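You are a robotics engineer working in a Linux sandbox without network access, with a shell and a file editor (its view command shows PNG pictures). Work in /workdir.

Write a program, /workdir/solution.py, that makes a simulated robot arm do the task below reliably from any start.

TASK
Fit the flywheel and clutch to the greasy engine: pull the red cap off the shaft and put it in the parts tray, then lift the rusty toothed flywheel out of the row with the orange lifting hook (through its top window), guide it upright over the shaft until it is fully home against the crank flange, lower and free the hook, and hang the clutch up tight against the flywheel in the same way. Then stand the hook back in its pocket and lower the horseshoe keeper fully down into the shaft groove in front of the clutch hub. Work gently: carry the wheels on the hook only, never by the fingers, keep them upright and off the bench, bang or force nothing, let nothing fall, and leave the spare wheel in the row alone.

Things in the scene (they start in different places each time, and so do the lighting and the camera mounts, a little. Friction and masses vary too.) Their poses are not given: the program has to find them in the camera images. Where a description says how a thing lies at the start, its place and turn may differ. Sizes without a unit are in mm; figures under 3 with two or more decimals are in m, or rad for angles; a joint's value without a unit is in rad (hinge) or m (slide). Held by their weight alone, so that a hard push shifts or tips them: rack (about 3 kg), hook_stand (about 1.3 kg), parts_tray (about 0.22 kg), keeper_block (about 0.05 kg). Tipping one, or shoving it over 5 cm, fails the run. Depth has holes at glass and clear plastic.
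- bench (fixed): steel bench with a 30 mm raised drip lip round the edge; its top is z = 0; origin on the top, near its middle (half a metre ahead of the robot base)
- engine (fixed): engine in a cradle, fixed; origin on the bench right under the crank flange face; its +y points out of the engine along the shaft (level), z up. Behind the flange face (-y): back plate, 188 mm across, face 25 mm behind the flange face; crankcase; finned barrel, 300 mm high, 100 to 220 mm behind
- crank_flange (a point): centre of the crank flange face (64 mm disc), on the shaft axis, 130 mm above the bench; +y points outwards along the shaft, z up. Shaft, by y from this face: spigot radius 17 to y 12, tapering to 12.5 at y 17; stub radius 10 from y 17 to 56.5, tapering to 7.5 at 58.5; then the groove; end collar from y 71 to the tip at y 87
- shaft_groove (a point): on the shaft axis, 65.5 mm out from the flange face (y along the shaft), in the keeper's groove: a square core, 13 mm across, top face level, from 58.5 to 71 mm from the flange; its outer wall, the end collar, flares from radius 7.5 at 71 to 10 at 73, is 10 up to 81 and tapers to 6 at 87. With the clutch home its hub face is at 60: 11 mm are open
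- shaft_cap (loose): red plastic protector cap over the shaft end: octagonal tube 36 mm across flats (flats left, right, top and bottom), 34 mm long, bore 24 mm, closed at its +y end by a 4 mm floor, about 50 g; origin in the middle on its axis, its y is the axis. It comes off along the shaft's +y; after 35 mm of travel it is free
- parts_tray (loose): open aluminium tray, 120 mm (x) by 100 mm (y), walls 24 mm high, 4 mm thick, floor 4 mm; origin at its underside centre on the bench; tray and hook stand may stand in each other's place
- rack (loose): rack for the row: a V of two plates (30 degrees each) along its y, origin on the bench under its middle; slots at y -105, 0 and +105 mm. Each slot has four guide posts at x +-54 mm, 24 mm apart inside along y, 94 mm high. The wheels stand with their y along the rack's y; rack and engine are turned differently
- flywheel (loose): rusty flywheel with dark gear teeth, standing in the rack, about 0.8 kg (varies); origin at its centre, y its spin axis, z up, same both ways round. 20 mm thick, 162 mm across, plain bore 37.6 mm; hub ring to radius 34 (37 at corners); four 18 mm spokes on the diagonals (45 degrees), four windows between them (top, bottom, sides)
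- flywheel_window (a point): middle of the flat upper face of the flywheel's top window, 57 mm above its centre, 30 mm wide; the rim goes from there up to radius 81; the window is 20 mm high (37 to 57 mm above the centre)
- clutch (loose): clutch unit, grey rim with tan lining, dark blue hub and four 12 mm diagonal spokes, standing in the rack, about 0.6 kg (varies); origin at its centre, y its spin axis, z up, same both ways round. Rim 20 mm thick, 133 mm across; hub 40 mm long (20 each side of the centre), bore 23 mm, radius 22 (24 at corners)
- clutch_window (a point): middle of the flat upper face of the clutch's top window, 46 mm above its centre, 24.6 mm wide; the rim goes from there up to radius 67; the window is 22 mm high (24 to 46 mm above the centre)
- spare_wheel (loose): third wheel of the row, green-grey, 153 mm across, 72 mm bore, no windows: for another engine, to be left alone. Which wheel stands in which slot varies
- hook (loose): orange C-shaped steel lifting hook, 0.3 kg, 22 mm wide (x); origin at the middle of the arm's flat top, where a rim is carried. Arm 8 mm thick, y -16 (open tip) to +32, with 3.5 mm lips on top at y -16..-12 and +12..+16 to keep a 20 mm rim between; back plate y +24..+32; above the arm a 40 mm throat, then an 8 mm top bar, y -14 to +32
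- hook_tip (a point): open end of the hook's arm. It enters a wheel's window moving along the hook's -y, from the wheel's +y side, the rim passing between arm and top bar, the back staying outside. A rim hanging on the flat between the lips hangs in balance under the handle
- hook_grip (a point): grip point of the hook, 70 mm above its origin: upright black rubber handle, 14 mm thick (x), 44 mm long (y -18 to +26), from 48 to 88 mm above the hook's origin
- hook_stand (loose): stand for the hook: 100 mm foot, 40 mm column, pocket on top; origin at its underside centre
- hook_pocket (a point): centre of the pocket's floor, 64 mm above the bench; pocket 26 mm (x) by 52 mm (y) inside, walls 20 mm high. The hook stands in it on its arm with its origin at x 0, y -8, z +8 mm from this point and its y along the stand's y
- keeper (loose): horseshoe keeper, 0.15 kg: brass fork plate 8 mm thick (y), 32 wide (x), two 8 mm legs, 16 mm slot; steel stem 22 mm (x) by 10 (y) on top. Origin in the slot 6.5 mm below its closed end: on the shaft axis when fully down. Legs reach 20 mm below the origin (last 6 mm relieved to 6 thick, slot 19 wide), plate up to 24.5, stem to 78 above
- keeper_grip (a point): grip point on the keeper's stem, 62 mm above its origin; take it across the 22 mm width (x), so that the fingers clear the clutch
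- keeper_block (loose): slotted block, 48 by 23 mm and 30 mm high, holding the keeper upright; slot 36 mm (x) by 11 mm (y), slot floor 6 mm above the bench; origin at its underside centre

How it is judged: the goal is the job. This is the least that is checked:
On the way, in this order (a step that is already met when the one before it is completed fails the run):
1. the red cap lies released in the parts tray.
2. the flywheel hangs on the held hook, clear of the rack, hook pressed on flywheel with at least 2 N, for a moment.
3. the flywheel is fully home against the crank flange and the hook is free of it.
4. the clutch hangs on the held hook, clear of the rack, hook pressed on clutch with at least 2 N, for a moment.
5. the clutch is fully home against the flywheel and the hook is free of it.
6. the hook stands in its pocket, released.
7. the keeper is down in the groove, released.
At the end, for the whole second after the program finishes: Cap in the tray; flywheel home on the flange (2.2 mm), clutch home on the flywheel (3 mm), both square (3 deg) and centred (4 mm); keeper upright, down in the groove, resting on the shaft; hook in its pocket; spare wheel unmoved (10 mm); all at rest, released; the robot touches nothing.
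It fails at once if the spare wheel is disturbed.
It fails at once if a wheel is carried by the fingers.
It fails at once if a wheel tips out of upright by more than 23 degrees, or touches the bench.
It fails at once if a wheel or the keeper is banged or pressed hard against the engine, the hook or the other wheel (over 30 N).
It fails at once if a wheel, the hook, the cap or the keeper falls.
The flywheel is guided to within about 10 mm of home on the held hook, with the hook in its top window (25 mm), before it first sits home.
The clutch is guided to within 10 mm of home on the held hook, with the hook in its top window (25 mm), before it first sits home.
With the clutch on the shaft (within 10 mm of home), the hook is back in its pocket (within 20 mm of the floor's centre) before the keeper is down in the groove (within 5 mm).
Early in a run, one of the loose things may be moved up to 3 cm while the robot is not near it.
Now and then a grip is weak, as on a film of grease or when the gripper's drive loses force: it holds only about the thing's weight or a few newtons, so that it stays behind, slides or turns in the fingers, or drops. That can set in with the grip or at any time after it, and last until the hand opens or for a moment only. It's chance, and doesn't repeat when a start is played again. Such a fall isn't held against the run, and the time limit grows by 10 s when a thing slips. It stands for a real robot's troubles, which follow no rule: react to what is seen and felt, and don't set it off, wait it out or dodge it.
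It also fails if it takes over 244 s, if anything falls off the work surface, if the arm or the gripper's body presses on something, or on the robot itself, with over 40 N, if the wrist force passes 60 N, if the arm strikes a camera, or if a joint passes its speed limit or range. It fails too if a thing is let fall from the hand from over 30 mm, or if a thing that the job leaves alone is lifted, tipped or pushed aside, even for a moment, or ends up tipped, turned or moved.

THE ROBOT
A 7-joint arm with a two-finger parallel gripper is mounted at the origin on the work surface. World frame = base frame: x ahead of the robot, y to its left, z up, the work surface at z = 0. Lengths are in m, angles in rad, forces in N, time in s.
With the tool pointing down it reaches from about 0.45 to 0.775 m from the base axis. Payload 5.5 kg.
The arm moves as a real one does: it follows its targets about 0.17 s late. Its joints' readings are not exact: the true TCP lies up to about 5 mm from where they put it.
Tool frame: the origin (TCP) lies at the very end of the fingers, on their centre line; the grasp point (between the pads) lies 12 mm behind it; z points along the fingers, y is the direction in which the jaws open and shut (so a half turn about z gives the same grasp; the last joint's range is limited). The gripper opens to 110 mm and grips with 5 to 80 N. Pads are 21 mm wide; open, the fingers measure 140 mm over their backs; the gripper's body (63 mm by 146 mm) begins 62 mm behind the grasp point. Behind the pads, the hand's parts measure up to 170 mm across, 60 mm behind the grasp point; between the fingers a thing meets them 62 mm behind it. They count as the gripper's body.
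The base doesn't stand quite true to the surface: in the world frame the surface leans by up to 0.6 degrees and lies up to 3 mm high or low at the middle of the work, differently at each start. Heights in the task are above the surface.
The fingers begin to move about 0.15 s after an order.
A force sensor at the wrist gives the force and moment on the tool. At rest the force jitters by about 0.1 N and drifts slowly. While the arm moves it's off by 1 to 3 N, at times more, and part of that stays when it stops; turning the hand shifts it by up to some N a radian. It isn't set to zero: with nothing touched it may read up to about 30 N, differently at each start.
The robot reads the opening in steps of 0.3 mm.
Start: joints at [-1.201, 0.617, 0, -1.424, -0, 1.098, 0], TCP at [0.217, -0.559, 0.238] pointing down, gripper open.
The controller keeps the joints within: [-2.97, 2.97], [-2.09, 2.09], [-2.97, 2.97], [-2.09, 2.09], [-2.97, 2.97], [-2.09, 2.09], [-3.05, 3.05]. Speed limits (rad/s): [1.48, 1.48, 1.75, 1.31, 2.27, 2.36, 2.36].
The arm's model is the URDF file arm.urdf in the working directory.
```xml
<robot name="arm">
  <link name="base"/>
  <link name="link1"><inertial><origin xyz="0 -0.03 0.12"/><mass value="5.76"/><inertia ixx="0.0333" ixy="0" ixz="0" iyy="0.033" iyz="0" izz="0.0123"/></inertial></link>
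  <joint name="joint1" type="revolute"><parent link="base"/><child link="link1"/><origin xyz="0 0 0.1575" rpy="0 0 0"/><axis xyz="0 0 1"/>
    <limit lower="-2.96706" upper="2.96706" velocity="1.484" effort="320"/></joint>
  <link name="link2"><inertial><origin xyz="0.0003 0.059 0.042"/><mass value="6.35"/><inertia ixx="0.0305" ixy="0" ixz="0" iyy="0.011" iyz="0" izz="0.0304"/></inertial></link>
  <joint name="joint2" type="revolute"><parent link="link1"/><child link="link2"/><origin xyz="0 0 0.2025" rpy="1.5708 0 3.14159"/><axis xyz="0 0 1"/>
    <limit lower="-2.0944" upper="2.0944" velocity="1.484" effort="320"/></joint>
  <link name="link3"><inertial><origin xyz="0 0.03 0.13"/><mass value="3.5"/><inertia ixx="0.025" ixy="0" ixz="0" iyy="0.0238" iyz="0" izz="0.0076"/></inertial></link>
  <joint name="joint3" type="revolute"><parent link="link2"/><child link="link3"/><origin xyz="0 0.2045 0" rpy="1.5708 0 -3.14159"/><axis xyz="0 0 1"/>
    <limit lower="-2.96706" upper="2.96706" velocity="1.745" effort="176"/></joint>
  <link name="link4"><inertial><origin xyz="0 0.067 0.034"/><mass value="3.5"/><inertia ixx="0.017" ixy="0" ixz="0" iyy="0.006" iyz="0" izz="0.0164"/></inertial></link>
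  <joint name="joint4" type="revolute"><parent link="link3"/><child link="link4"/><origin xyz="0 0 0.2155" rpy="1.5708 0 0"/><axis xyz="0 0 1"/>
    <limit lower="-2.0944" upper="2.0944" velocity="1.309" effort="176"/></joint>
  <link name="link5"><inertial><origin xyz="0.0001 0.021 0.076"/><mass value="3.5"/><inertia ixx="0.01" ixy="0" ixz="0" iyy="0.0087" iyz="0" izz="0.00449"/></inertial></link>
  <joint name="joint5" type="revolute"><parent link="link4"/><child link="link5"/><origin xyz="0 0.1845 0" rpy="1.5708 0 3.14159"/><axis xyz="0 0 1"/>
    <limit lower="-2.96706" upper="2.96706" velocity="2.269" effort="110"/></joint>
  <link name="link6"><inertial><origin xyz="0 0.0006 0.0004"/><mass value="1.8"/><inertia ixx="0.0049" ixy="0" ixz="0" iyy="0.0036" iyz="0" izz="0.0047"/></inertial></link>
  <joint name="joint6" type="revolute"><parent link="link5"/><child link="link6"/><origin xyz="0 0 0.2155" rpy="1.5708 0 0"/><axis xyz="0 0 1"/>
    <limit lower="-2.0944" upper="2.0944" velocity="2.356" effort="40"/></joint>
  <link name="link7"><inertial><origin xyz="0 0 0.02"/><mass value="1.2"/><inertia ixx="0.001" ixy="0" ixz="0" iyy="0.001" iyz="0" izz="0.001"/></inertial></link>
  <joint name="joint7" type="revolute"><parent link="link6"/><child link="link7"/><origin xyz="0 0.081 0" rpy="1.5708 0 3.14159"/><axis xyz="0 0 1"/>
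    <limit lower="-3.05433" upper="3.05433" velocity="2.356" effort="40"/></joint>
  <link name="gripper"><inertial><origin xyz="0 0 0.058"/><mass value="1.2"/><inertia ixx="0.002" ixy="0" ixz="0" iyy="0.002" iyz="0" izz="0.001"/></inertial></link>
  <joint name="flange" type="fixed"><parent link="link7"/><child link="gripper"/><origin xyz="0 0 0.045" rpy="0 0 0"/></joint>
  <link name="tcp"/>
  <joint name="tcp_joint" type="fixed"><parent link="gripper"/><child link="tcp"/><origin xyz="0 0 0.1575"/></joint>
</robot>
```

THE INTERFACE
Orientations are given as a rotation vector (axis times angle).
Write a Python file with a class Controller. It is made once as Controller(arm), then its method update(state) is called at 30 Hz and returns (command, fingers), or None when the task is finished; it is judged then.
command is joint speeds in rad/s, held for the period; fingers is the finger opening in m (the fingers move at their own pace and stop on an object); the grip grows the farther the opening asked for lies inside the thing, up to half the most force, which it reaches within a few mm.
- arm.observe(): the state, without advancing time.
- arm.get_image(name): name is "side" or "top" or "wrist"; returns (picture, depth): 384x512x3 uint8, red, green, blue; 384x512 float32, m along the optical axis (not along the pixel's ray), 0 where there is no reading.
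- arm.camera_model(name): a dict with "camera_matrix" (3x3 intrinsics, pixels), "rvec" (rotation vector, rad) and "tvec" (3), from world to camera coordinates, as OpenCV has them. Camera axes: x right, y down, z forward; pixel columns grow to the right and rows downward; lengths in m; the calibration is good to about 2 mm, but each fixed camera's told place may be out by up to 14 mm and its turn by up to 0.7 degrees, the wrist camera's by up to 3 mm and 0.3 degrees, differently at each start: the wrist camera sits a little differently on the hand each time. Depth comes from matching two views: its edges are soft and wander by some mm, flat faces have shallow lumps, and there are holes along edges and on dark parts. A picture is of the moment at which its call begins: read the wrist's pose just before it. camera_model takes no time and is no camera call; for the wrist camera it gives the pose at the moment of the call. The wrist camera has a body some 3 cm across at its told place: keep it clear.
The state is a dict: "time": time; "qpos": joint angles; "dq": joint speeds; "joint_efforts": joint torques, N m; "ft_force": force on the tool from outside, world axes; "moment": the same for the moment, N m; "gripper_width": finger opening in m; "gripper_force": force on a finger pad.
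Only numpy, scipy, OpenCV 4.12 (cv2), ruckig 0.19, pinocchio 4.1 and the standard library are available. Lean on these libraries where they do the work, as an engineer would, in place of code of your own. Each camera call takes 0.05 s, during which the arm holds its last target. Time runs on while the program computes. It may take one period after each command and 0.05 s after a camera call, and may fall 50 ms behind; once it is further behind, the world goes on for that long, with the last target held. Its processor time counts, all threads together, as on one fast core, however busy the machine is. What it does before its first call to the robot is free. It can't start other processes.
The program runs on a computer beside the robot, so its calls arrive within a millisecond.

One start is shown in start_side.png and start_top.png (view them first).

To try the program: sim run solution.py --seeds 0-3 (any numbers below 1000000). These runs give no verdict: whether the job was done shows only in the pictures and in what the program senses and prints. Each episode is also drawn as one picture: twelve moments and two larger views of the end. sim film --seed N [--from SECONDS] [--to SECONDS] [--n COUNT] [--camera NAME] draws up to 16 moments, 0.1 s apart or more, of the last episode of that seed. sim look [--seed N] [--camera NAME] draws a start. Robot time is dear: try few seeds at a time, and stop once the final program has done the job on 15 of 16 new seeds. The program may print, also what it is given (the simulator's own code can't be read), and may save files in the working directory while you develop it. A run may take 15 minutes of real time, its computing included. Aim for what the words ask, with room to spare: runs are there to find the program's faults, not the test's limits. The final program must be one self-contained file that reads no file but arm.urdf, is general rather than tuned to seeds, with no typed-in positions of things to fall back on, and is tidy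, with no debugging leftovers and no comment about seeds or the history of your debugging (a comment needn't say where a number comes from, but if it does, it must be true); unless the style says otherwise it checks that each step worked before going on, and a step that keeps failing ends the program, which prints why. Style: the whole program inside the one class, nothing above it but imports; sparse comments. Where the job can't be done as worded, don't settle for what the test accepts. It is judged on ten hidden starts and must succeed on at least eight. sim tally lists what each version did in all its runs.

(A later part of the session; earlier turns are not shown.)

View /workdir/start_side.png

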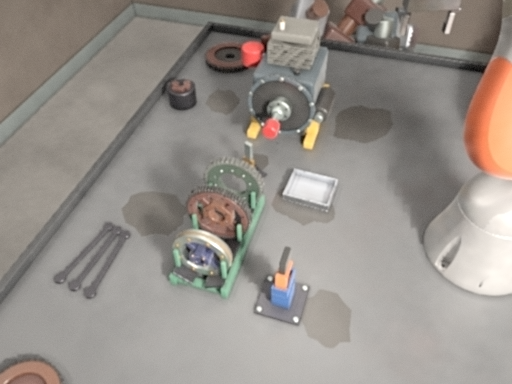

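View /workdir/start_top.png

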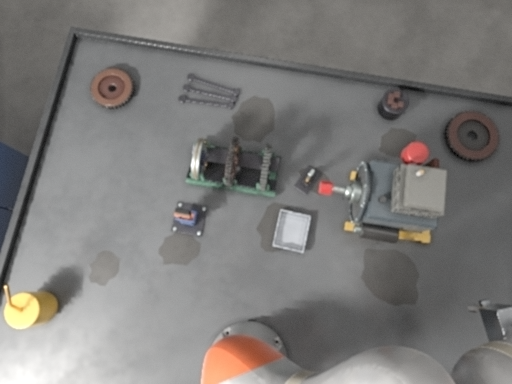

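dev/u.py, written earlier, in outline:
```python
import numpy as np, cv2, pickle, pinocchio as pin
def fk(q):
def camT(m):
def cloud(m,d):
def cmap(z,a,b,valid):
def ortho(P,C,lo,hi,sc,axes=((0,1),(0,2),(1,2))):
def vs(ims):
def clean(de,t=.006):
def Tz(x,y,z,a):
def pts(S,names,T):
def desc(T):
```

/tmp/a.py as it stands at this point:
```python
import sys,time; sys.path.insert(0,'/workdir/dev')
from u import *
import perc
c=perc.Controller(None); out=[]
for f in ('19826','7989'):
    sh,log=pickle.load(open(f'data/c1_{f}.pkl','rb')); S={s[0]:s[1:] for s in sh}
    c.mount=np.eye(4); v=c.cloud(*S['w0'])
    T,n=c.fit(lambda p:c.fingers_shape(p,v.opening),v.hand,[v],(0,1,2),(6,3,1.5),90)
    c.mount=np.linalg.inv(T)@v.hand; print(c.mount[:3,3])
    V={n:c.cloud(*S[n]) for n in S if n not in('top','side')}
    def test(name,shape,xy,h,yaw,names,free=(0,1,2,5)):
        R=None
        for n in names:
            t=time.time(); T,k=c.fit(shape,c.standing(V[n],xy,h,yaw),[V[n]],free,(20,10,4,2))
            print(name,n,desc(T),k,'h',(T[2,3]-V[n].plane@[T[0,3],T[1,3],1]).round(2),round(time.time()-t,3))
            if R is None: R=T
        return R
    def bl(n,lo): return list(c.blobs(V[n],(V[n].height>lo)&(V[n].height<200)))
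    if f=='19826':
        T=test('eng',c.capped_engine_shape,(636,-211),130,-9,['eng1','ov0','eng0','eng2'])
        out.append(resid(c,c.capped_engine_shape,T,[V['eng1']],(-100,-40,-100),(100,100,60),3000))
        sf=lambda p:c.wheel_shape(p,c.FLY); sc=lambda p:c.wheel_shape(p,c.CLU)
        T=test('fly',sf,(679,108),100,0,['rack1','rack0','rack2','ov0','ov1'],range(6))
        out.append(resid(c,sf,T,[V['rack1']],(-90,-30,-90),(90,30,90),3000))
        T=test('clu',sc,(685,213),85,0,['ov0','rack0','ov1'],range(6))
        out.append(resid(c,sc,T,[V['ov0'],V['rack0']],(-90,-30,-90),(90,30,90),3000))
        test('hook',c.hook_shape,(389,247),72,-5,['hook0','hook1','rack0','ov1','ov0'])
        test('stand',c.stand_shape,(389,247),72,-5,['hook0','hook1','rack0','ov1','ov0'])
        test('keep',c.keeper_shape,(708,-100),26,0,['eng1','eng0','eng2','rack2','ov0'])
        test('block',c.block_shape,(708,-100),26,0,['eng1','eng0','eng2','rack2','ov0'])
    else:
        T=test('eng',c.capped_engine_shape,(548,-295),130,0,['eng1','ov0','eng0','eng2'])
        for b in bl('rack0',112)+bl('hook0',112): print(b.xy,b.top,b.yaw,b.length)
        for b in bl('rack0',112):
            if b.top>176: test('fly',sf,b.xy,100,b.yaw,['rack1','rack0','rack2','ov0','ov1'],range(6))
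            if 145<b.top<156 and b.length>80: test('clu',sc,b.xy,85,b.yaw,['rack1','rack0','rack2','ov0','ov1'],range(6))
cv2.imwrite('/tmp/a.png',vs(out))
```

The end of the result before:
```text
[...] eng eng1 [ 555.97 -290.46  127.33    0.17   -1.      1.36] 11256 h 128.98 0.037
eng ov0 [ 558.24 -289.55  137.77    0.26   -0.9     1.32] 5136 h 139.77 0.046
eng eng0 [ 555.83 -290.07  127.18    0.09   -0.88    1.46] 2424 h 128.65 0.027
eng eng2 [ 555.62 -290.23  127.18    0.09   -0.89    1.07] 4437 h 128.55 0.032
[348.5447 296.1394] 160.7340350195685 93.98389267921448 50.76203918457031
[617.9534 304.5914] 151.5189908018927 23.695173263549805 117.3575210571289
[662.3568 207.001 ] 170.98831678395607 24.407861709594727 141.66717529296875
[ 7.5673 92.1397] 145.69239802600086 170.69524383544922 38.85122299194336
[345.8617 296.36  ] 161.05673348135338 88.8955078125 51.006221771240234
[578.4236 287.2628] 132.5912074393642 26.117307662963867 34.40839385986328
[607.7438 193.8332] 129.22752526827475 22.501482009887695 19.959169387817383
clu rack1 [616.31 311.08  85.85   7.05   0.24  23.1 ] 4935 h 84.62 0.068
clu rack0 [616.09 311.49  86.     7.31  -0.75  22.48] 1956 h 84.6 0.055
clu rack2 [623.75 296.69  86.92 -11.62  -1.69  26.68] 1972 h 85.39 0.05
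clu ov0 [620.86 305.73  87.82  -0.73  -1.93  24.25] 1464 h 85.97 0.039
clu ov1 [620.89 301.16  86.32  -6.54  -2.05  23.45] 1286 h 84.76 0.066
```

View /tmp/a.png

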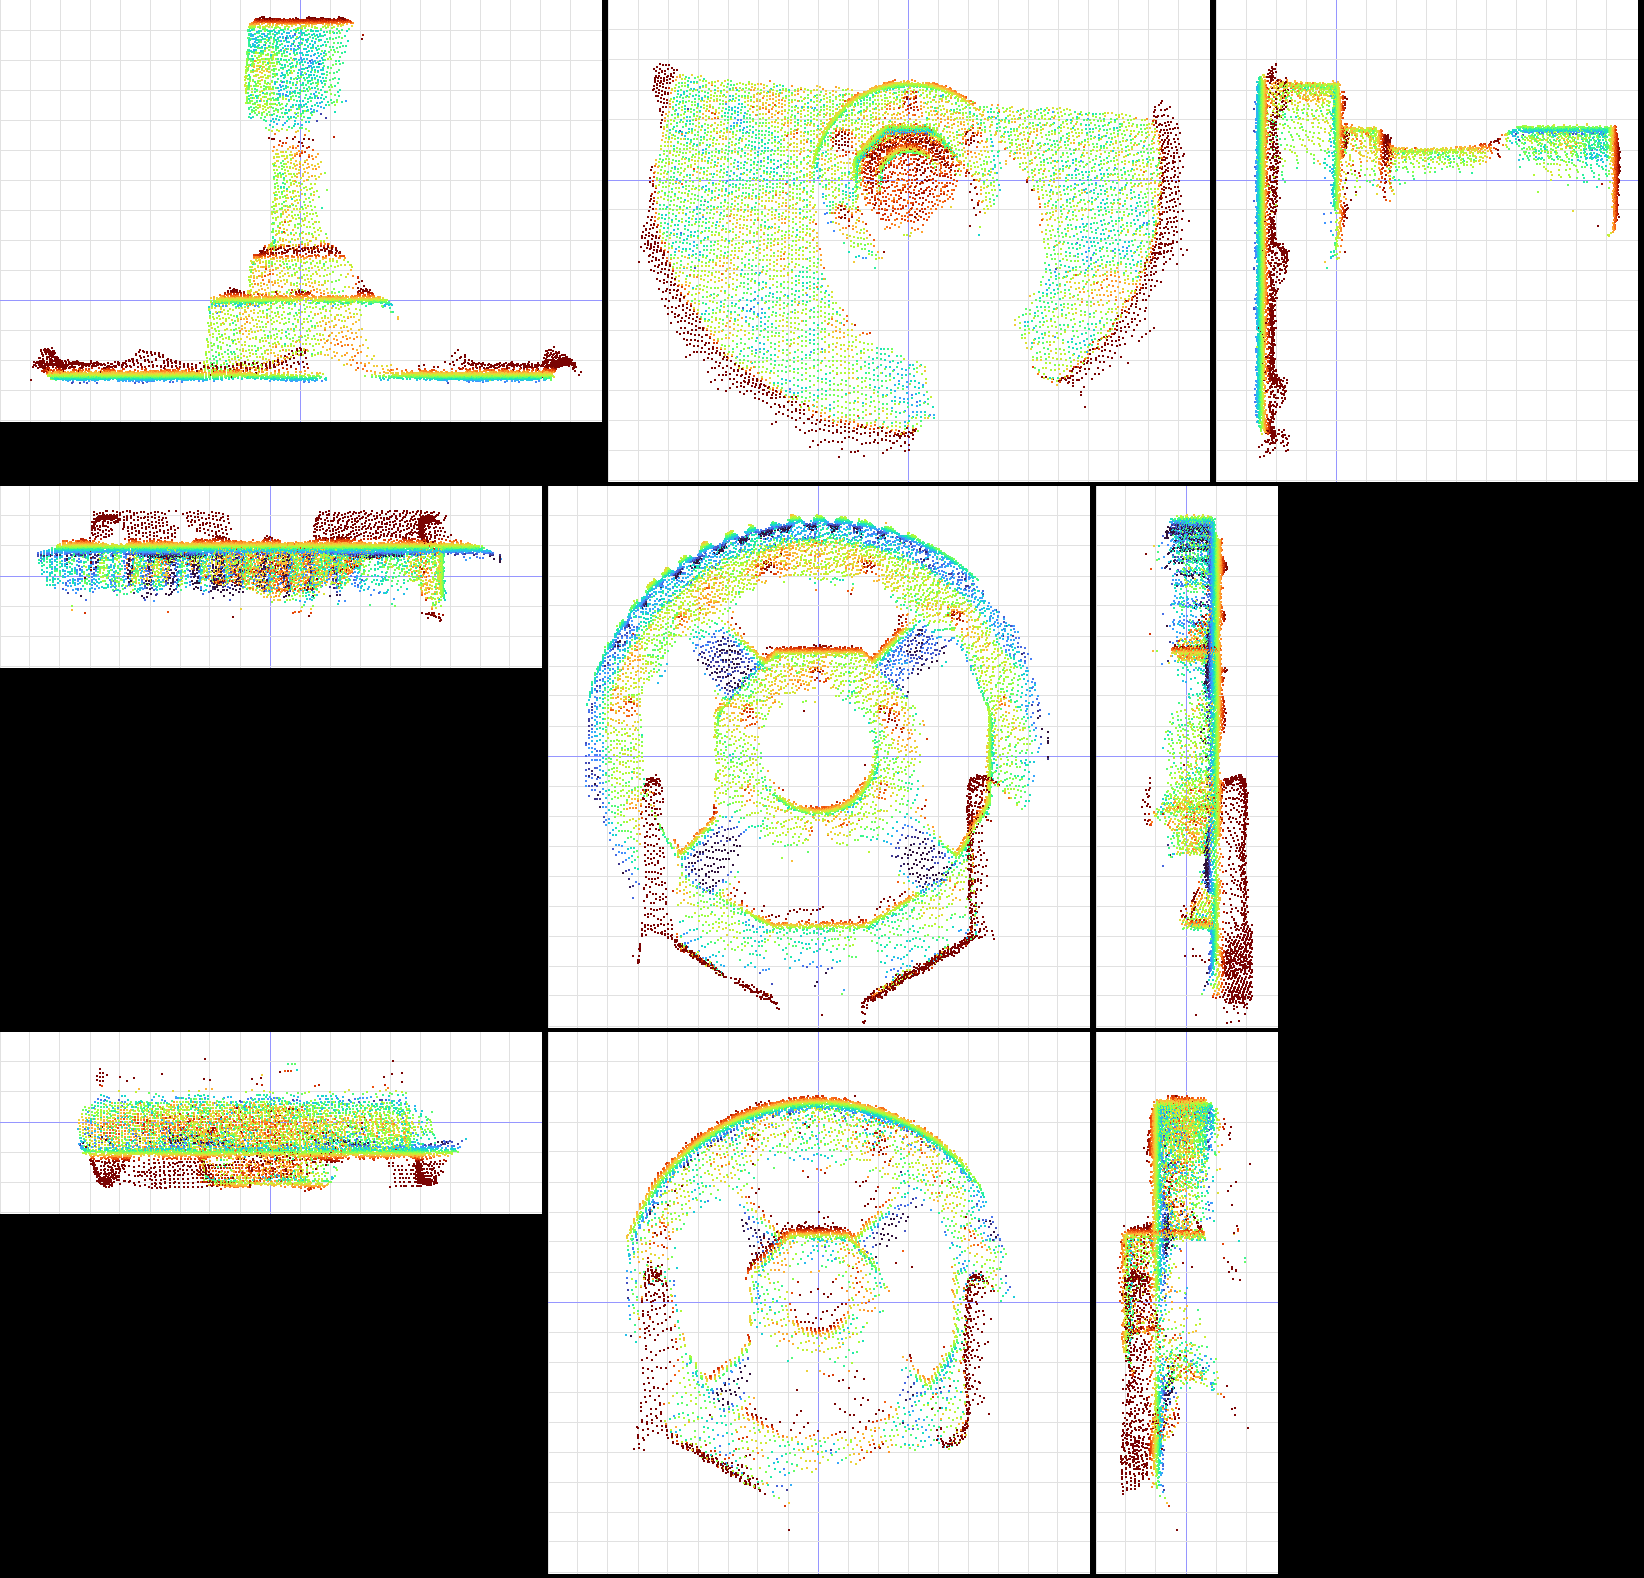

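```bash
cd /workdir; cat > solution.py <<'E'
from collections import deque
from functools import partial
from types import SimpleNamespace

import cv2
import numpy as np
import pinocchio as pin
from ruckig import InputParameter, Ruckig, Trajectory
from scipy import ndimage
from scipy.optimize import least_squares


class Controller:
    """Fits flywheel, clutch and keeper to the engine.

    Units are mm, degrees and N, except for joints (rad). Poses are 4x4 matrices. The "hand" frame lies
    at the TCP, with x along the jaws, y towards the wrist camera and z back up the fingers. Whatever
    takes time is a generator that yields one joint target per control period.
    """

    PERIOD = 1 / 30
    JOINT_RANGE = np.array([2.97, 2.09, 2.97, 2.09, 2.97, 2.09, 3.05]) - 0.015
    JOINT_SPEED = np.array([1.48, 1.48, 1.75, 1.31, 2.27, 2.36, 2.36])
    MOVING_JOINTS = [0, 1, 3, 4, 5, 6]
    TOOL_TO_HAND = np.array([[0., -1, 0, 0], [-1, 0, 0, 0], [0, 0, -1, 0], [0, 0, 0, 1]])
    X, Y, Z, RX, RY, RZ = range(6)

    FLYWHEEL = SimpleNamespace(name="flywheel", radius=79, window=57, hub=34, bore=18.8, half_length=10,
                               spoke=18, seat=17, home=10, racked=101.5)
    CLUTCH = SimpleNamespace(name="clutch", radius=66.5, window=46, hub=22, bore=11.5, half_length=20,
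                             spoke=12, seat=10, home=40, racked=85.3)
    SHAFT_HEIGHT = 130
    SHAFT_TIP = 87
    CAP_ON_SHAFT = 75
    GROOVE = 65.5
    HOOK_HEIGHT = 72
    KEEPER_HEIGHT = 26
    ROW_TOP = 186
    HOOK_DROP = 8
    HOOK_CLEAR = 40

    def __init__(self, arm):
        self.arm = arm
        self.model = pin.buildModelFromUrdf("arm.urdf")
        self.data = self.model.createData()
        self.tcp = self.model.getFrameId("tcp")
        self.state = None
        self.target = None
        self.opening = 110.
        self.forces = deque(maxlen=6)
        self.mount = np.eye(4)
        self.poses = {}
        self.hook_in_hand = None
        self.steps = self.job()

    def update(self, state):
        self.state = state
        self.forces.append(np.array(state["ft_force"]))
        if self.target is None:
            self.target = np.array(state["qpos"])
        try:
            wanted = next(self.steps)
        except StopIteration:
            print("Job done.")
            return None
        except RuntimeError as reason:
            print(f"Stopped: {reason}.")
            return None
        speeds = (wanted - self.target) / self.PERIOD
        speeds /= max(1, np.max(np.abs(speeds) / (0.85 * self.JOINT_SPEED)))
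        self.target = self.target + speeds * self.PERIOD
        return speeds, self.opening / 1000

    # The job

    def job(self):
        self.calibrate_camera()
        yield from self.survey()
        yield from self.retry("measuring the engine", self.measure_engine)
        yield from self.retry("putting the cap in the tray", self.stow_cap)
        for wheel in (self.FLYWHEEL, self.CLUTCH):
            yield from self.retry(f"lifting the {wheel.name}", self.lift_wheel, wheel)
            yield from self.retry(f"guiding the {wheel.name} home", self.guide_wheel, wheel)
            yield from self.retry(f"freeing the hook from the {wheel.name}", self.free_hook, wheel)
            yield from self.retry(f"seating the {wheel.name}", self.seat_wheel, wheel)
        yield from self.retry("standing the hook in its pocket", self.return_hook)
        yield from self.retry("fitting the keeper", self.fit_keeper)

    def retry(self, what, step, *arguments):
        """A step returns None when it has worked, and otherwise what went wrong."""
        for _ in range(4):
            trouble = yield from step(*arguments)
            if trouble is None:
                return
            print(f"{self.state['time']:.0f} s, {what}: {trouble}")
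        raise RuntimeError(f"{what} keeps failing: {trouble}")

    def survey(self):
        yield from self.rise(380)
        best = {}
        for x in (540, 470, 600):
            for y in (-170, 60, 290):
                view = yield from self.look_from(self.frame(x, y, 380))
                for name, pose, score in self.sightings(view):
                    if score > best.get(name, 0):
                        best[name], self.poses[name] = score, pose
            missing = {"engine", "flywheel", "clutch", "spare", "hook", "tray", "keeper"} - set(best)
            if not missing:
                self.poses["cap"] = self.poses["engine"] @ self.frame(y=self.CAP_ON_SHAFT)
                return
        raise RuntimeError(f"cannot find: {', '.join(sorted(missing))}")

    def measure_engine(self):
        engine = self.poses["engine"]
        yield from self.travel(engine @ self.frame(25, 100, 95, rx=-22), 260)
        views = [self.look()]
        engine, _ = self.fit(self.capped_engine_shape, engine, self.near_shaft(engine, views), gates=(15, 8, 4))
        views.append((yield from self.look_from(engine @ self.frame(25, 45, 60))))
        engine = self.standing(views[1], engine, self.SHAFT_HEIGHT)
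        engine, count = self.fit(self.engine_shape, engine, self.near_shaft(engine, views, 52), gates=(5, 3, 2))
        if count < 1500:
            return "the shaft is not where it was seen"
        self.poses["engine"] = engine
        self.poses["cap"] = engine @ self.frame(y=self.CAP_ON_SHAFT)

    def stow_cap(self):
        engine = self.poses["engine"]
        view = self.look()
        cap, count = self.fit(self.cap_shape, self.poses["cap"], [self.only(view, self.red(view))],
                              (self.X, self.Y, self.Z))
        if count < 100:
            return "the cap is not to be seen"
        grasp = cap @ self.frame(z=-11)
        self.opening = 56.
        yield from self.go(grasp @ self.frame(z=45))
        yield from self.go(grasp, 80)
        if not (yield from self.grip(36)):
            return "missed the cap"
        along = self.local(engine, cap[:3, 3])[1]
        yield from self.go(grasp @ self.frame(y=self.SHAFT_TIP + 17 + 10 - along), 30, 25)
        tray = self.poses["tray"]
        yield from self.travel(tray @ self.frame(y=-40, z=215), 225)
        view = self.look()
        tray = self.spot(view, "tray")
        yield from self.go(tray @ self.frame(z=215))
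        yield from self.go(tray @ self.frame(z=22))
        yield from self.move(tray @ self.frame(z=7), 8, lambda f: f[2] > 2)
        yield from self.release(48)
        yield from self.go(tray @ self.frame(z=150))

    def take_hook(self):
        hook = self.poses["hook"]
        self.opening = 110.
        yield from self.travel(hook @ self.frame(-25, 0, 135), 230)
        view = self.look()
        hook = self.spot(view, "hook")
        if hook is None:
            return "the hook is not on its stand"
        views = [view, (yield from self.look_from(hook @ self.frame(60, 5, 110)))]
        self.poses["stand"], _ = self.fit(self.stand_shape, hook, views)
        hook, _ = self.fit(self.hook_shape, hook, views, gates=(5, 3, 2))
        self.hook_in_hand = self.frame(y=-4, z=-54)
        grasp = self.hand_for(hook, self.hook_in_hand)
        self.opening = 36.
        yield from self.go(grasp @ self.frame(z=50))
        yield from self.go(grasp, 80)
        if not (yield from self.grip(14)):
            return "missed the handle"
        yield from self.go(grasp @ self.frame(z=28), 50)
        self.check_hook(self.look())

    def check_hook(self, view):
        before = self.hook_in_hand
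        hook, count = self.fit(self.hook_shape, view.hand @ before, [view], (self.Y, self.Z, self.RX), (12, 6, 3, 1.5))
        self.hook_in_hand = np.linalg.inv(view.hand) @ hook
        return count

    def lift_wheel(self, wheel):
        if self.hook_in_hand is None:
            yield from self.retry("taking the hook", self.take_hook)
        shape = partial(self.wheel_shape, wheel=wheel)
        over = self.ROW_TOP + 75 - wheel.racked
        yield from self.travel(self.poses[wheel.name] @ self.frame(-75, 30, over + 10), 275)
        view = self.look()
        pose = self.spot(view, wheel.name)
        if pose is None:
            return "it is not in the rack"
        views = [view, (yield from self.look_from(pose @ self.frame(0, self.HOOK_CLEAR, over)))]
        self.check_hook(views[1])
        views = [self.only(v, ~self.green(v) & (v.height > 55) & self.off_hand(v)) for v in views]
        pose, _ = self.fit(shape, pose, views)
        pose, count = self.fit(shape, pose, views, (self.X, self.Y, self.Z, self.RX, self.RZ), (3, 2))
        window = self.standing(views[1], pose @ self.frame(z=wheel.window))
        inside = self.hand_for(window @ self.frame(z=-self.HOOK_DROP), self.hook_in_hand)
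        outside = self.hand_for(window @ self.frame(y=self.HOOK_CLEAR, z=-self.HOOK_DROP), self.hook_in_hand)
        yield from self.go(self.shifted(outside, window, z=60))
        yield from self.go(outside, 100)
        if not (yield from self.move(inside, 30, lambda f: np.linalg.norm(f) > 2.5)):
            yield from self.go(outside, 30)
            return "the hook touched something on its way into the window"
        unloaded = yield from self.weigh()
        yield from self.go(self.shifted(inside, window, z=self.HOOK_DROP + 4), 12, 20)
        self.wheel_weight = (unloaded - (yield from self.weigh()))[2]
        if self.wheel_weight < 3:
            raise RuntimeError("no weight")
        yield from self.go(self.shifted(inside, window, z=self.ROW_TOP + wheel.radius + 20 - wheel.racked), 120, accel=300)

    def hanging_wheel(self, wheel):
        view = self.look()
        self.check_hook(view)
        pose = view.hand @ self.hook_in_hand @ self.frame(z=-wheel.window)
        shape = partial(self.wheel_shape, wheel=wheel)
        pose, count = self.fit(shape, pose, [self.only(view, self.off_hand(view))],
                               (self.X, self.Y, self.RX, self.RZ), (6, 3, 2))
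        return np.linalg.inv(view.hand) @ pose

    def guide_wheel(self, wheel):
        engine = self.poses["engine"]
        held = self.hook_in_hand @ self.frame(z=-wheel.window)
        start = self.SHAFT_TIP + wheel.half_length + 5
        high = self.ROW_TOP + wheel.radius + 15 - self.SHAFT_HEIGHT
        yield from self.go(self.hand_for(engine @ self.frame(y=start, z=high), held), 250, accel=350)
        held = self.hanging_wheel(wheel)
        yield from self.go(self.hand_for(engine @ self.frame(y=start), held), 120, accel=300)
        held = self.hanging_wheel(wheel)
        yield from self.go(self.hand_for(engine @ self.frame(y=start), held), 20)
        for y, speed in ((wheel.home + 22, 30), (wheel.home - 1, 10)):
            arrived = yield from self.move(self.hand_for(engine @ self.frame(y=y), held), speed,
                                           lambda f: np.linalg.norm(f) > 4)
        held = self.hanging_wheel(wheel)

    def free_hook(self, wheel):
        engine = self.poses["engine"]
        sag = wheel.bore - wheel.seat
        yield from self.go(self.shifted(self.hand(), engine, z=-sag - self.HOOK_DROP), 8, 20)
        yield from self.go(self.shifted(self.hand(), engine, y=self.HOOK_CLEAR), 40, 3)

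    def seat_wheel(self, wheel):
        engine = self.poses["engine"]
        view = yield from self.look_from(self.shifted(self.hand(), engine, z=45))
        pose, count = self.fit(partial(self.wheel_shape, wheel=wheel), engine @ self.frame(y=wheel.home, z=-1.5),
                               [self.only(view, self.off_hand(view))], (self.X, self.Y, self.Z, self.RX, self.RZ), (8, 4, 2))

    def return_hook(self):
        stand = self.poses["stand"]
        yield from self.travel(self.hand_for(stand @ self.frame(-45, 10, 60), self.hook_in_hand), 275)
        view = self.look()
        self.check_hook(view)
        stand, count = self.fit(self.stand_shape, stand, [self.only(view, self.off_hand(view))])
        yield from self.go(self.hand_for(stand @ self.frame(z=26), self.hook_in_hand))
        yield from self.move(self.hand_for(stand @ self.frame(z=5), self.hook_in_hand), 20, lambda f: f[2] > 2.5)
        yield from self.move(self.hand_for(stand @ self.frame(z=-3), self.hook_in_hand), 5, lambda f: f[2] > 2)
        yield from self.release(36)
        self.hook_in_hand = None
        yield from self.go(self.shifted(self.hand(), stand, z=70), 150)

    def fit_keeper(self):
        engine = self.poses["engine"]
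        self.opening = 110.
        yield from self.travel(self.poses["keeper"] @ self.frame(-20, 0, 200), 250)
        keeper = self.spot(self.look(), "keeper")
        views = []
        for x in (-10, 60):
            views.append((yield from self.look_from(keeper @ self.frame(x, 10, 140))))
        keeper, count = self.fit(self.keeper_shape, keeper, views, gates=(5, 3, 2))
        held = self.frame(z=-52)
        grasp = self.hand_for(keeper, held)
        self.opening = 42.
        yield from self.go(grasp @ self.frame(z=45))
        yield from self.go(grasp, 80)
        if not (yield from self.grip(22)):
            return "missed the stem"
        yield from self.go(grasp @ self.frame(z=35), 50)
        groove = engine @ self.frame(y=self.GROOVE + 0.5)
        yield from self.travel(self.hand_for(groove @ self.frame(y=12, z=60), held), 300)
        view = self.look()
        keeper, count = self.fit(self.keeper_shape, view.hand @ held, [view], (self.Y, self.Z, self.RX), (6, 3, 1.5))
        held = np.linalg.inv(view.hand) @ keeper
        yield from self.go(self.hand_for(groove @ self.frame(z=48), held), 60)
        yield from self.move(self.hand_for(groove @ self.frame(z=5), held), 20, lambda f: f[2] > 3)
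        yield from self.move(self.hand_for(groove @ self.frame(z=-3), held), 5, lambda f: f[2] > 2)
        yield from self.release(40)
        yield from self.go(self.shifted(self.hand(), engine, y=10, z=60), 100)
        view = self.look()
        keeper, count = self.fit(self.keeper_shape, groove, [view], (self.X, self.Y, self.Z, self.RX), (6, 3, 1.5))

    # Motion

    def forward(self, q):
        pin.framesForwardKinematics(self.model, self.data, q)
        tool = self.data.oMf[self.tcp].homogeneous.copy()
        tool[:3, 3] *= 1000
        return tool @ self.TOOL_TO_HAND

    def inverse(self, goal, q):
        q = q.copy()
        for _ in range(30):
            now = self.forward(q)
            error = np.r_[(goal[:3, 3] - now[:3, 3]) / 1000, pin.log3(goal[:3, :3] @ now[:3, :3].T)]
            if np.abs(error).max() < 1e-5:
                return q
            jacobian = pin.computeFrameJacobian(self.model, self.data, q, self.tcp, pin.LOCAL_WORLD_ALIGNED)
            jacobian = jacobian[:, self.MOVING_JOINTS]
            q[self.MOVING_JOINTS] += jacobian.T @ np.linalg.solve(jacobian @ jacobian.T + 1e-5 * np.eye(6), error)
        raise RuntimeError(f"cannot reach {goal[:3, 3].round()}")

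    def hand(self):
        return self.forward(self.target)

    def force(self, samples=2):
        return np.mean(list(self.forces)[-samples:], 0)

    def move(self, goal, speed, stop, accel=800):
        """Straight move. Returns False if stop(change of force) ended it early."""
        start = self.hand()
        shift, turn = goal[:3, 3] - start[:3, 3], pin.log3(goal[:3, :3] @ start[:3, :3].T)

        def between(share):
            pose = np.eye(4)
            pose[:3, :3], pose[:3, 3] = pin.exp3(share * turn) @ start[:3, :3], start[:3, 3] + share * shift
            return pose

        path = [self.target]
        for share in np.linspace(0, 1, 13)[1:]:
            path.append(self.inverse(between(share), path[-1]))
        if (np.abs(path) > self.JOINT_RANGE).any():
            raise RuntimeError(f"cannot reach {goal[:3, 3].round()} within the joint ranges")
        joint_time = 12 * np.max(np.abs(np.diff(path, axis=0)) / self.JOINT_SPEED)
        length = max(np.linalg.norm(shift), 150 * np.linalg.norm(turn), 0.01)
        limits = InputParameter(1)
        limits.target_position = [length]
        limits.max_velocity = [min(speed, 0.7 * length / max(joint_time, 1e-6))]
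        limits.max_acceleration, limits.max_jerk = [accel], [6 * accel]
        profile = Trajectory(1)
        Ruckig(1).calculate(limits, profile)

        rest = self.force(4)
        for t in np.arange(self.PERIOD, profile.duration + 0.5, self.PERIOD):
            if stop(self.force() - rest):
                yield from self.halt()
                return False
            if t > profile.duration + self.PERIOD and self.lag() < 0.3:
                break
            yield self.inverse(between(profile.at_time(min(t, profile.duration))[0][0] / length), self.target)
        return True

    def lag(self):
        return np.linalg.norm((self.forward(np.array(self.state["qpos"])) - self.hand())[:3, 3])

    def halt(self):
        here = np.array(self.state["qpos"])
        for _ in range(8):
            yield here

    def go(self, goal, speed=450, limit=12, accel=800):
        if not (yield from self.move(goal, speed, lambda f: np.linalg.norm(f) > limit, accel)):
            raise RuntimeError(f"met an obstacle at {self.hand()[:3, 3].round()}")

    def rise(self, height):
        goal = self.hand()
        if goal[2, 3] < height - 2:
            goal[2, 3] = height
            yield from self.go(goal)

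    def travel(self, goal, height):
        yield from self.rise(height)
        above = goal.copy()
        above[2, 3] = max(height, goal[2, 3])
        yield from self.go(above)
        if above[2, 3] > goal[2, 3]:
            yield from self.go(goal)

    def wait(self, seconds):
        for _ in range(round(seconds / self.PERIOD)):
            yield self.target

    def weigh(self):
        yield from self.wait(0.25)
        return self.force(6)

    def width(self):
        return 1000 * self.state["gripper_width"]

    def grip(self, size):
        while self.opening > size - 10:
            self.opening -= 1.5
            yield self.target
        yield from self.wait(0.35)
        return abs(self.width() - size) < 3

    def release(self, opening):
        while self.opening < opening:
            self.opening += 2
            yield self.target
        yield from self.wait(0.3)

    # Poses

    @staticmethod
    def frame(x=0., y=0., z=0., rx=0., ry=0., rz=0.):
        pose = np.eye(4)
        pose[:3, :3] = pin.exp3(np.radians([rx, ry, rz]))
        pose[:3, 3] = x, y, z
        return pose

    @staticmethod
    def local(pose, points):
        return (points - pose[:3, 3]) @ pose[:3, :3]

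    @staticmethod
    def world(pose, points):
        return points @ pose[:3, :3].T + pose[:3, 3]

    @staticmethod
    def hand_for(pose, held):
        return pose @ np.linalg.inv(held)

    @staticmethod
    def shifted(pose, axes, x=0., y=0., z=0.):
        pose = pose.copy()
        pose[:3, 3] += axes[:3, :3] @ (x, y, z)
        return pose

    def standing(self, view, pose, height=None):
        """The pose set upright on the bench as this view sees it, at a height above it if one is given."""
        a, b, c = view.bench
        x, y, z = pose[:3, 3]
        z = z if height is None else a * x + b * y + c + height
        yaw = np.degrees(np.arctan2(pose[1, 0], pose[0, 0]))
        return self.frame(x, y, z, np.degrees(b), -np.degrees(a)) @ self.frame(rz=yaw)

    # Shapes, as signed distances from points in the thing's own frame

    @staticmethod
    def meet(*distances):
        d = np.array(distances)
        return np.sqrt((np.maximum(d, 0) ** 2).sum(0)) + np.minimum(d.max(0), 0)

    @staticmethod
    def span(value, low, high):
        return np.abs(value - (low + high) / 2) - (high - low) / 2

    @staticmethod
    def polygon(p, sides):
        step = 2 * np.pi / sides
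        angle = (np.arctan2(p[:, 0], p[:, 2]) + step / 2) % step - step / 2
        return np.hypot(p[:, 0], p[:, 2]) * np.cos(angle)

    def box(self, p, half_x, y, z):
        return self.meet(np.abs(p[:, 0]) - half_x, self.span(p[:, 1], *y), self.span(p[:, 2], *z))

    def disc(self, p, radius, y):
        return self.meet(np.hypot(p[:, 0], p[:, 2]) - radius, self.span(p[:, 1], *y))

    def fingers_shape(self, p, opening):
        x, y = np.abs(p[:, 0]) - opening / 2, np.abs(p[:, 1]) - 10.5
        pads = self.meet(self.span(x, 0, 15), y, self.span(p[:, 2], 0, 25.5))
        return np.minimum(pads, self.meet(self.span(x, 3.5, 15), y, self.span(p[:, 2], 0, 74)))

    def engine_shape(self, p):
        parts = ((94, (-60, -25)), (32, (-40, 0)), (17, (-10, 12)), (14, (0, 16)), (10, (-10, 57)),
                 (6.5, (0, 87)), (10, (72, 82)))
        return np.min([self.disc(p, *part) for part in parts], 0)

    def cap_shape(self, p):
        return self.meet(self.polygon(p, 8) - 18, np.abs(p[:, 1]) - 17)

    def capped_engine_shape(self, p):
        return np.minimum(self.engine_shape(p), self.cap_shape(p - (0, self.CAP_ON_SHAFT, 0)))

    def wheel_shape(self, p, wheel):
        r, y = np.hypot(p[:, 0], p[:, 2]), np.abs(p[:, 1])
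        rim = self.meet(np.maximum(r - wheel.radius, wheel.window - self.polygon(p, 12)), y - 10)
        hub = self.meet(np.maximum(self.polygon(p, 8) - wheel.hub, wheel.bore - r), y - wheel.half_length)
        diagonal = np.abs(np.abs(p[:, 0]) - np.abs(p[:, 2])) / np.sqrt(2)
        spokes = self.meet(diagonal - wheel.spoke / 2, self.span(r, wheel.hub - 2, wheel.window + 6), y - 7.5)
        return np.min([rim, hub, spokes], 0)

    def hook_shape(self, p):
        parts = ((7, (-18, 26), (46, 88)), (11, (-14, 32), (40, 48)), (11, (24, 32), (-8, 48)),
                 (11, (-16, 32), (-8, 0)))
        return np.min([self.box(p, *part) for part in parts], 0)

    def stand_shape(self, p):
        """In the frame of a hook that stands in the pocket."""
        pocket = np.maximum(self.box(p, 17, (-22, 38), (-12, 12)), -self.box(p, 13, (-18, 34), (-8, 50)))
        return np.min([pocket, self.box(p, 20, (-12, 28), (-72, -12)), self.box(p, 50, (-42, 58), (-80, -66))], 0)

    def keeper_shape(self, p):
        fork = np.maximum(self.box(p, 16, (-4, 4), (-20, 24.5)), -self.box(p, 8, (-9, 9), (-30, 6.5)))
        return np.minimum(fork, self.box(p, 11, (-5, 5), (24.5, 78)))

    # Seeing

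    def look(self):
        """The wrist camera's points above the bench, without the flying ones along depth edges."""
        state = self.arm.observe()
        camera = self.arm.camera_model("wrist")
        picture, depth = self.arm.get_image("wrist")
        hand = self.forward(np.array(state["qpos"]))
        to_camera = self.frame(*1000 * np.ravel(camera["tvec"]), *np.degrees(np.ravel(camera["rvec"])))
        lens = hand @ self.mount @ np.linalg.inv(to_camera @ hand)
        depth = 1000 * depth
        smooth = cv2.medianBlur(depth, 3)
        step = cv2.morphologyEx(smooth, cv2.MORPH_GRADIENT, np.ones((3, 3), np.uint8))
        v, u = np.nonzero((depth > 85) & (step < 4 + 0.035 * smooth))
        rays = np.c_[u, v, np.ones(len(u))] @ np.linalg.inv(camera["camera_matrix"]).T
        points = self.world(lens, rays * depth[v, u, None])
        sample, bench = points[::23], np.zeros(3)
        for gate in (15, 6, 3, 2):
            flat = sample[np.abs(sample[:, 2] - sample[:, :2] @ bench[:2] - bench[2]) < gate]
            bench = np.linalg.lstsq(np.c_[flat[:, :2], np.ones(len(flat))], flat[:, 2], rcond=None)[0]
        height = points[:, 2] - points[:, :2] @ bench[:2] - bench[2]
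        view = SimpleNamespace(points=points, height=height, hsv=cv2.cvtColor(picture, cv2.COLOR_RGB2HSV)[v, u],
                               bench=bench, eye=lens[:3, 3], hand=hand, opening=1000 * state["gripper_width"])
        return self.only(view, height > 3)

    def look_from(self, pose):
        yield from self.go(pose)
        return self.look()

    def calibrate_camera(self):
        view = self.look()
        shape = partial(self.fingers_shape, opening=view.opening)
        fingers, count = self.fit(shape, view.hand, [view], (self.X, self.Y, self.Z), (6, 3, 1.5))
        if count < 1000:
            raise RuntimeError("the wrist camera does not show the fingers")
        self.mount = np.linalg.inv(fingers) @ view.hand

    @staticmethod
    def only(view, mask):
        return SimpleNamespace(**{**vars(view), "points": view.points[mask], "height": view.height[mask],
                                  "hsv": view.hsv[mask]})

    @staticmethod
    def red(view):
        hue, saturation, value = view.hsv.T
        return ((hue < 4) | (hue > 172)) & (saturation > 120) & (value > 90)

    @staticmethod
    def green(view):
        hue, saturation, _ = view.hsv.T
        return (hue > 50) & (hue < 90) & (saturation > 60)

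    def off_hand(self, view):
        p = self.local(view.hand, view.points)
        clear = self.box(p, view.opening / 2 + 15, (-11, 11), (0, 200)) > 4
        if self.hook_in_hand is not None:
            clear &= self.hook_shape(self.local(self.hook_in_hand, p)) > 3
        return clear

    def near_shaft(self, engine, views, up_to=100):
        masks = (self.disc(self.local(engine, view.points), 76, (-38, up_to)) < 0 for view in views)
        return [self.only(view, mask & self.off_hand(view)) for view, mask in zip(views, masks)]

    def fit(self, shape, pose, views, free=(X, Y, Z, RZ), gates=(8, 4, 2)):
        """Refines a pose so that the shape meets the seen points. Returns it with the number of points met."""
        points, eyes = [], []
        for view in views:
            near = view.points[np.abs(view.points - pose[:3, 3]).max(1) < 115]
            near = near[np.abs(shape(self.local(pose, near))) < gates[0] + 4]
            points.append(near)
            eyes.append(np.broadcast_to(view.eye, near.shape))
        stride = sum(map(len, points)) // 3000 + 1
        points, eyes = np.vstack(points)[::stride], np.vstack(eyes)[::stride]

        def change(values):
            full = np.zeros(6)
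            full[list(free)] = values
            return self.frame(*full)

        for gate in gates:
            p = self.local(pose, points)
            sight = self.local(pose, eyes) - p
            distance = shape(p)
            p = p[(np.abs(distance) < gate) & (shape(p + 5e-4 * sight) > distance)]
            if len(p) < 20:
                return pose, 0
            result = least_squares(lambda values: shape(self.local(change(values), p)), np.zeros(len(free)),
                                   loss="cauchy", f_scale=gate / 3, ftol=1e-4, max_nfev=15)
            pose = pose @ change(result.x)
        return pose, stride * int((np.abs(result.fun) < 1.5).sum())

    def blobs(self, view, mask):
        """Connected patches of the chosen points seen from above, each with x along its longer side."""
        view = self.only(view, mask)
        if len(view.points) < 12:
            return
        xy = view.points[:, :2]
        cells = tuple(((xy - xy.min(0)) / 4).astype(int).T)
        grid = np.zeros(np.max(cells, 1) + 1, bool)
        grid[cells] = True
        labels = ndimage.label(grid, np.ones((3, 3)))[0][cells]
        for label in np.flatnonzero(np.bincount(labels) >= 12):
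            own = labels == label
            centre, (a, b), angle = cv2.minAreaRect(xy[own].astype(np.float32))
            yaw = (angle + 90 * (b > a) + 90) % 180 - 90
            yield SimpleNamespace(pose=self.frame(*centre, rz=yaw), length=max(a, b), width=min(a, b),
                                  top=np.percentile(view.height[own], 97), count=own.sum())

    def best_turn(self, shape, view, anchor, offset, turns):
        near = view.points[np.abs(view.points - anchor[:3, 3]).max(1) < 115]
        near = near[::len(near) // 1500 + 1]
        poses = [anchor @ self.frame(rz=turn) @ offset for turn in turns]
        return max(poses, key=lambda pose: np.exp(-(shape(self.local(pose, near)) / 3) ** 2).sum())

    def sightings(self, view, names=("engine", "flywheel", "clutch", "spare", "hook", "tray", "keeper")):
        """Yields name, rough pose and a score for the things that this view shows in their starting state."""
        reach = np.hypot(*view.points[:, :2].T)
        view = self.only(view, (reach > 300) & (reach < 860) & self.off_hand(view))
        if "engine" in names:
            for blob in self.blobs(view, self.red(view) & (np.abs(view.height - 135) < 25)):
                if 25 < blob.length < 50 and blob.width > 20:
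                    cap = self.standing(view, blob.pose, self.SHAFT_HEIGHT)
                    level = self.only(view, (view.height > 60) & (view.height < 175))
                    engine = self.best_turn(self.capped_engine_shape, level, cap, self.frame(y=-self.CAP_ON_SHAFT),
                                            range(0, 360, 4))
                    yield "engine", *self.fit(self.capped_engine_shape, engine, self.near_shaft(engine, [view]))
        for blob in self.blobs(view, view.height > 116):
            if 90 < blob.length < 175 and blob.width < 40 and 144 < blob.top < 188:
                name = "clutch" if blob.top < 160 else "spare" if blob.top < 175.5 else "flywheel"
                height = {"clutch": self.CLUTCH.racked, "spare": 96, "flywheel": self.FLYWHEEL.racked}[name]
                yield name, self.standing(view, blob.pose, height), blob.count * blob.length
            elif "hook" in names and 35 < blob.length < 60 and blob.width < 28 and abs(blob.top - 160) < 6:
                handle = self.standing(view, blob.pose, self.HOOK_HEIGHT)
                fits = [self.fit(self.hook_on_stand_shape, handle @ self.frame(rz=turn) @ self.frame(y=-5), [view])
                        for turn in (90, -90)]
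                yield "hook", *max(fits, key=lambda fit: fit[1])
        for blob in self.blobs(view, view.height > 80):
            if 14 < blob.length < 34 and blob.width < 20 and 99 < blob.top < 110:
                yield "keeper", self.standing(view, blob.pose, self.KEEPER_HEIGHT), blob.count
        if "tray" in names:
            yield "tray", *self.find_tray(view)

    def hook_on_stand_shape(self, p):
        return np.minimum(self.hook_shape(p), self.stand_shape(p))

    def find_tray(self, view):
        """Matches the outline of the tray's walls against a map of the low points."""
        cell, size = 3, 51
        view = self.only(view, (view.height > 11) & (view.height < 60))
        if len(view.points) < 50:
            return None, 0
        corner = view.points[:, :2].min(0) - size * cell / 2
        cells = ((view.points[:, :2] - corner) / cell).round().astype(int)
        walls, taller = np.zeros((2, *(cells.max(0) + size // 2 + 2)), np.float32)
        walls[tuple(cells.T)] = 1
        taller[tuple(cells[view.height > 30].T)] = 1
        walls -= 2 * taller
        grid = np.c_[cell * (np.indices((size, size)).reshape(2, -1).T - size // 2), np.zeros(size * size)]
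        best = None, 0
        for yaw in range(-90, 90, 5):
            p = np.abs(self.local(self.frame(rz=yaw), grid))
            outline = np.maximum(p[:, 0] - 58, p[:, 1] - 48).reshape(size, size)
            template = (np.abs(outline) < 3.5) / np.sum(np.abs(outline) < 3.5) - 2 * (outline < -9) / np.sum(outline < -9)
            if np.any(template):
                _, score, _, (j, i) = cv2.minMaxLoc(cv2.matchTemplate(walls, template.astype(np.float32), cv2.TM_CCORR))
                if score > max(best[1], 0.35):
                    centre = corner + cell * (np.array([i, j]) + size // 2)
                    best = self.standing(view, self.frame(*centre, rz=yaw), 0), score
        return best

    def spot(self, view, name):
        """The thing's pose if this view shows it near its last known place, else None."""
        found = [(score, pose) for kind, pose, score in self.sightings(view, (name,))
                 if kind == name and score and np.linalg.norm((pose - self.poses[name])[:2, 3]) < 55]
        if not found:
            return None
        self.poses[name] = max(found, key=lambda pair: pair[0])[1]
        return self.poses[name]
E
cat > dev/off.py <<'E'
import sys,time; sys.path.insert(0,'/workdir/dev'); sys.path.insert(0,'/workdir')
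from u import *
import solution
class Fake:
    def set(s,shot): s.s,s.m,s.im,s.d=shot
    def observe(s): return s.s
    def camera_model(s,n): return s.m
    def get_image(s,n): return s.im,s.d
def mk():
    a=Fake(); c=solution.Controller(a)
    def look(shot): a.set(shot); return c.look()
    return c,a,look
E
cat > /tmp/a.py <<'E'
import sys; sys.path.insert(0,'/workdir/dev')
from off import *
for i in range(4,20):
    sh,log=pickle.load(open(f'data/s{i}.pkl','rb')); S={s[0]:s[1:] for s in sh}
    c,a,look=mk(); a.set(S['w0']); c.calibrate_camera(); R={}; t=time.process_time()
    for n in ('s0','s1','s2'):
        for name,T,sc in c.sightings(look(S[n])):
            if sc: R.setdefault(name,[]).append('(%.0f %.0f %.0f|%.3g)'%(*desc(T)[[0,1,5]],sc))
    print(i,round(time.process_time()-t,2))
    for k in sorted(R): print('   ',k,*R[k])
E
OMP_NUM_THREADS=1 python3 /tmp/a.py
```

```text
4 0.29
    clutch (690 212 -1|1.35e+05) (684 211 -3|9.68e+04)
    engine (638 -212 -8|3.44e+03)
    flywheel (680 107 -0|1.94e+05)
    hook (387 245 -4|2.52e+03) (387 243 -3|1.86e+03)
    keeper (709 -100 -2|73)
    spare (686 100 -6|2.76e+05) (679 1 -2|1.65e+05) (675 -2 -1|1.56e+05)
    tray (481 58 15|0.912) (481 55 15|0.876) (661 151 -90|0.494)
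5 0.3
    clutch (601 149 10|1.12e+05) (600 156 6|8.89e+04)
    engine (517 -133 -4|2.98e+03) (515 -131 -6|309)
    flywheel (565 358 10|1.84e+05)
    hook (384 347 8|2.08e+03)
    keeper (713 -75 17|97) (713 -73 40|98)
    spare (582 254 10|2.17e+05) (581 256 7|2.01e+05)
    tray (368 175 -0|0.815) (645 315 -90|0.65)
6 0.36
    clutch (635 313 2|6.8e+04) (639 324 13|1.21e+05) (706 128 13|6.82e+04)
    engine (552 -158 -3|3.25e+03) (552 -158 -2|291)
    flywheel (683 119 13|2.5e+05)
    hook (423 251 -9|2.26e+03) (422 252 -11|1.75e+03)
    keeper (695 -106 -3|83) (695 -105 -6|110)
    spare (658 220 14|1.53e+05) (663 218 14|2.34e+05)
    tray (463 42 -5|0.793) (460 42 -5|0.787) (682 250 -90|0.565)
7 0.21
    clutch (538 -256 81|6.32e+04) (606 313 10|1.28e+05) (605 315 10|1.15e+05)
    engine (536 -303 -4|619)
    flywheel (620 211 11|2.06e+05) (627 212 11|3.09e+05)
    hook (419 -72 -0|1.81e+03)
    keeper (711 -9 34|101) (713 -8 7|96)
    spare (580 417 12|1.63e+05)
    tray (385 223 -10|0.878) (664 380 -80|0.715)
8 0.33
    clutch (587 277 -1|1.73e+05) (586 279 -2|1.02e+05)
    engine (505 -142 5|2.92e+03) (498 -142 1|424)
    flywheel (581 173 -2|1.78e+05) (582 176 -1|2.91e+05)
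    hook (429 160 2|1.76e+03) (426 162 3|1.39e+03)
    keeper (677 -131 -8|65)
    spare (585 383 -1|1.26e+05)
    tray (486 -3 -10|0.759) (484 -2 -15|0.852) (657 319 -90|0.833)
9 0.28
    clutch (678 29 -3|1.47e+05) (680 28 -3|1.1e+05)
    engine (453 -167 5|2.38e+03)
    flywheel (678 134 -3|1.77e+05)
    hook (416 132 11|1.76e+03)
    keeper (421 120 11|114) (717 -60 -7|74) (746 124 28|191) (716 -60 -26|75)
    spare (683 239 -1|1.94e+05) (682 138 2|1.86e+05) (688 239 -3|1.74e+05)
    tray (752 80 -90|0.589) (757 186 -90|0.893) (363 414 0|0.782)
10 0.27
    clutch (635 185 16|1.22e+05) (635 184 15|1.14e+05)
    engine (533 -243 -7|2.94e+03)
    flywheel (577 387 15|1.94e+05)
    hook (365 261 -5|2.89e+03) (363 261 -4|2.14e+03)
    keeper (669 10 7|69) (665 13 -13|84)
    spare (606 286 16|2.56e+05) (608 285 16|1.95e+05)
    tray (449 94 10|0.863) (446 95 10|0.802) (664 343 -70|0.674)
11 0.31
    clutch (607 265 12|1.49e+05) (606 267 9|1.09e+05)
    engine (516 -325 -12|521)
    flywheel (619 162 9|1.78e+05) (624 164 9|2.95e+05)
    hook (473 -54 -10|1.44e+03) (477 -50 -12|1.49e+03)
    keeper (656 -142 -6|63)
    spare (641 58 9|2.2e+05) (641 59 8|2.02e+05)
    tray (570 123 -90|0.562) (686 228 -80|0.753) (365 414 15|0.876)
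12 0.24
    clutch (631 236 -14|1.56e+05) (603 132 -15|9.68e+04) (629 235 -14|9.86e+04)
    engine (415 -85 -7|2.38e+03)
    flywheel (579 29 -15|3.07e+05) (577 32 -14|2.35e+05)
    hook (445 119 -8|1.66e+03)
    keeper (593 -143 -38|50)
    spare (603 129 -14|1.35e+05)
    tray (532 109 65|0.506) (435 308 -10|0.896) (435 309 -10|0.878)
13 0.3
    clutch (664 127 -6|1.03e+05) (667 125 -3|7.4e+04)
    engine (623 -230 -5|3.59e+03)
    flywheel (669 230 -4|2.7e+05) (671 229 -3|2.47e+05)
    hook (541 15 14|1.81e+03) (535 12 12|1.57e+03)
    keeper (660 -92 -25|52) (661 -93 12|78)
    spare (675 335 -4|1.35e+05)
    tray (627 144 45|0.367) (464 257 5|0.826) (464 257 5|0.759)
14 0.21
    clutch (678 107 -8|8.65e+04) (670 222 -7|1.38e+05) (638 129 -3|6.55e+04) (669 222 -8|1.04e+05)
    engine (515 -336 11|455)
    flywheel (648 120 -8|1.62e+05)
    hook (318 316 -11|2.43e+03)
    keeper (718 -24 -21|133) (716 -20 -57|58)
    spare (683 327 -8|1.39e+05)
    tray (436 83 15|0.942) (434 83 15|0.864) (613 278 -90|0.749)
15 0.22
    clutch (648 101 16|1.56e+05) (648 102 13|1.13e+05)
    engine (497 -283 -9|1.14e+03)
    flywheel (590 300 15|2.99e+05) (590 307 19|2.36e+05)
    hook (446 -91 -7|1.68e+03)
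    keeper (658 -24 -1|66) (658 -21 -30|90)
    spare (615 200 15|1.44e+05) (620 201 16|2.2e+05)
    tray (595 103 -35|0.578) (466 189 -15|0.882) (465 190 -15|0.752)
16 0.31
    clutch (588 188 4|1.13e+05) (589 190 7|1.12e+05)
    engine (521 -252 -3|2.9e+03)
    flywheel (600 84 7|4.41e+05) (600 89 7|2.38e+05)
    hook (463 -35 5|1.68e+03) (461 -33 2|1.71e+03)
    keeper (683 -108 -7|65) (683 -108 11|108)
    spare (577 294 6|3.23e+05) (576 294 6|1.71e+05)
    tray (555 92 60|0.452) (379 310 5|0.896) (380 311 5|0.854)
17 0.28
    clutch (576 318 22|1.25e+05) (669 137 21|5.07e+04)
    engine (528 -159 -3|3.38e+03)
    flywheel (647 122 21|2.51e+05)
    hook (470 35 -4|2.11e+03) (466 34 -5|1.69e+03)
    keeper (722 49 14|137) (628 325 -14|119) (717 52 10|104)
    spare (611 219 21|1.63e+05) (614 218 21|2.3e+05)
    tray (393 156 -0|0.442) (390 157 5|0.811) (389 157 -0|0.558)
18 0.33
    clutch (656 -3 3|1.23e+05) (656 -5 1|1.1e+05)
    engine (606 -210 -8|3.69e+03)
    flywheel (648 205 2|2.11e+05) (650 206 2|2.91e+05)
    hook (496 180 1|1.7e+03) (495 182 2|1.65e+03)
    keeper (704 -119 -28|61)
    spare (657 99 0|2.72e+05) (655 101 1|1.64e+05)
    tray (495 70 -5|0.902) (494 70 -5|0.893) (492 72 -5|0.502)
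19 0.28
    clutch (619 117 2|1.09e+05)
    engine (547 -209 -9|3.5e+03)
    flywheel (614 330 -1|1.93e+05)
    hook (444 232 3|2.02e+03) (441 232 4|1.75e+03)
    keeper (695 -148 11|98)
    spare (617 226 -0|1.86e+05) (618 224 -2|2.19e+05)
    tray (516 -33 10|0.878) (688 172 -90|0.836) (554 254 -90|0.595)
```

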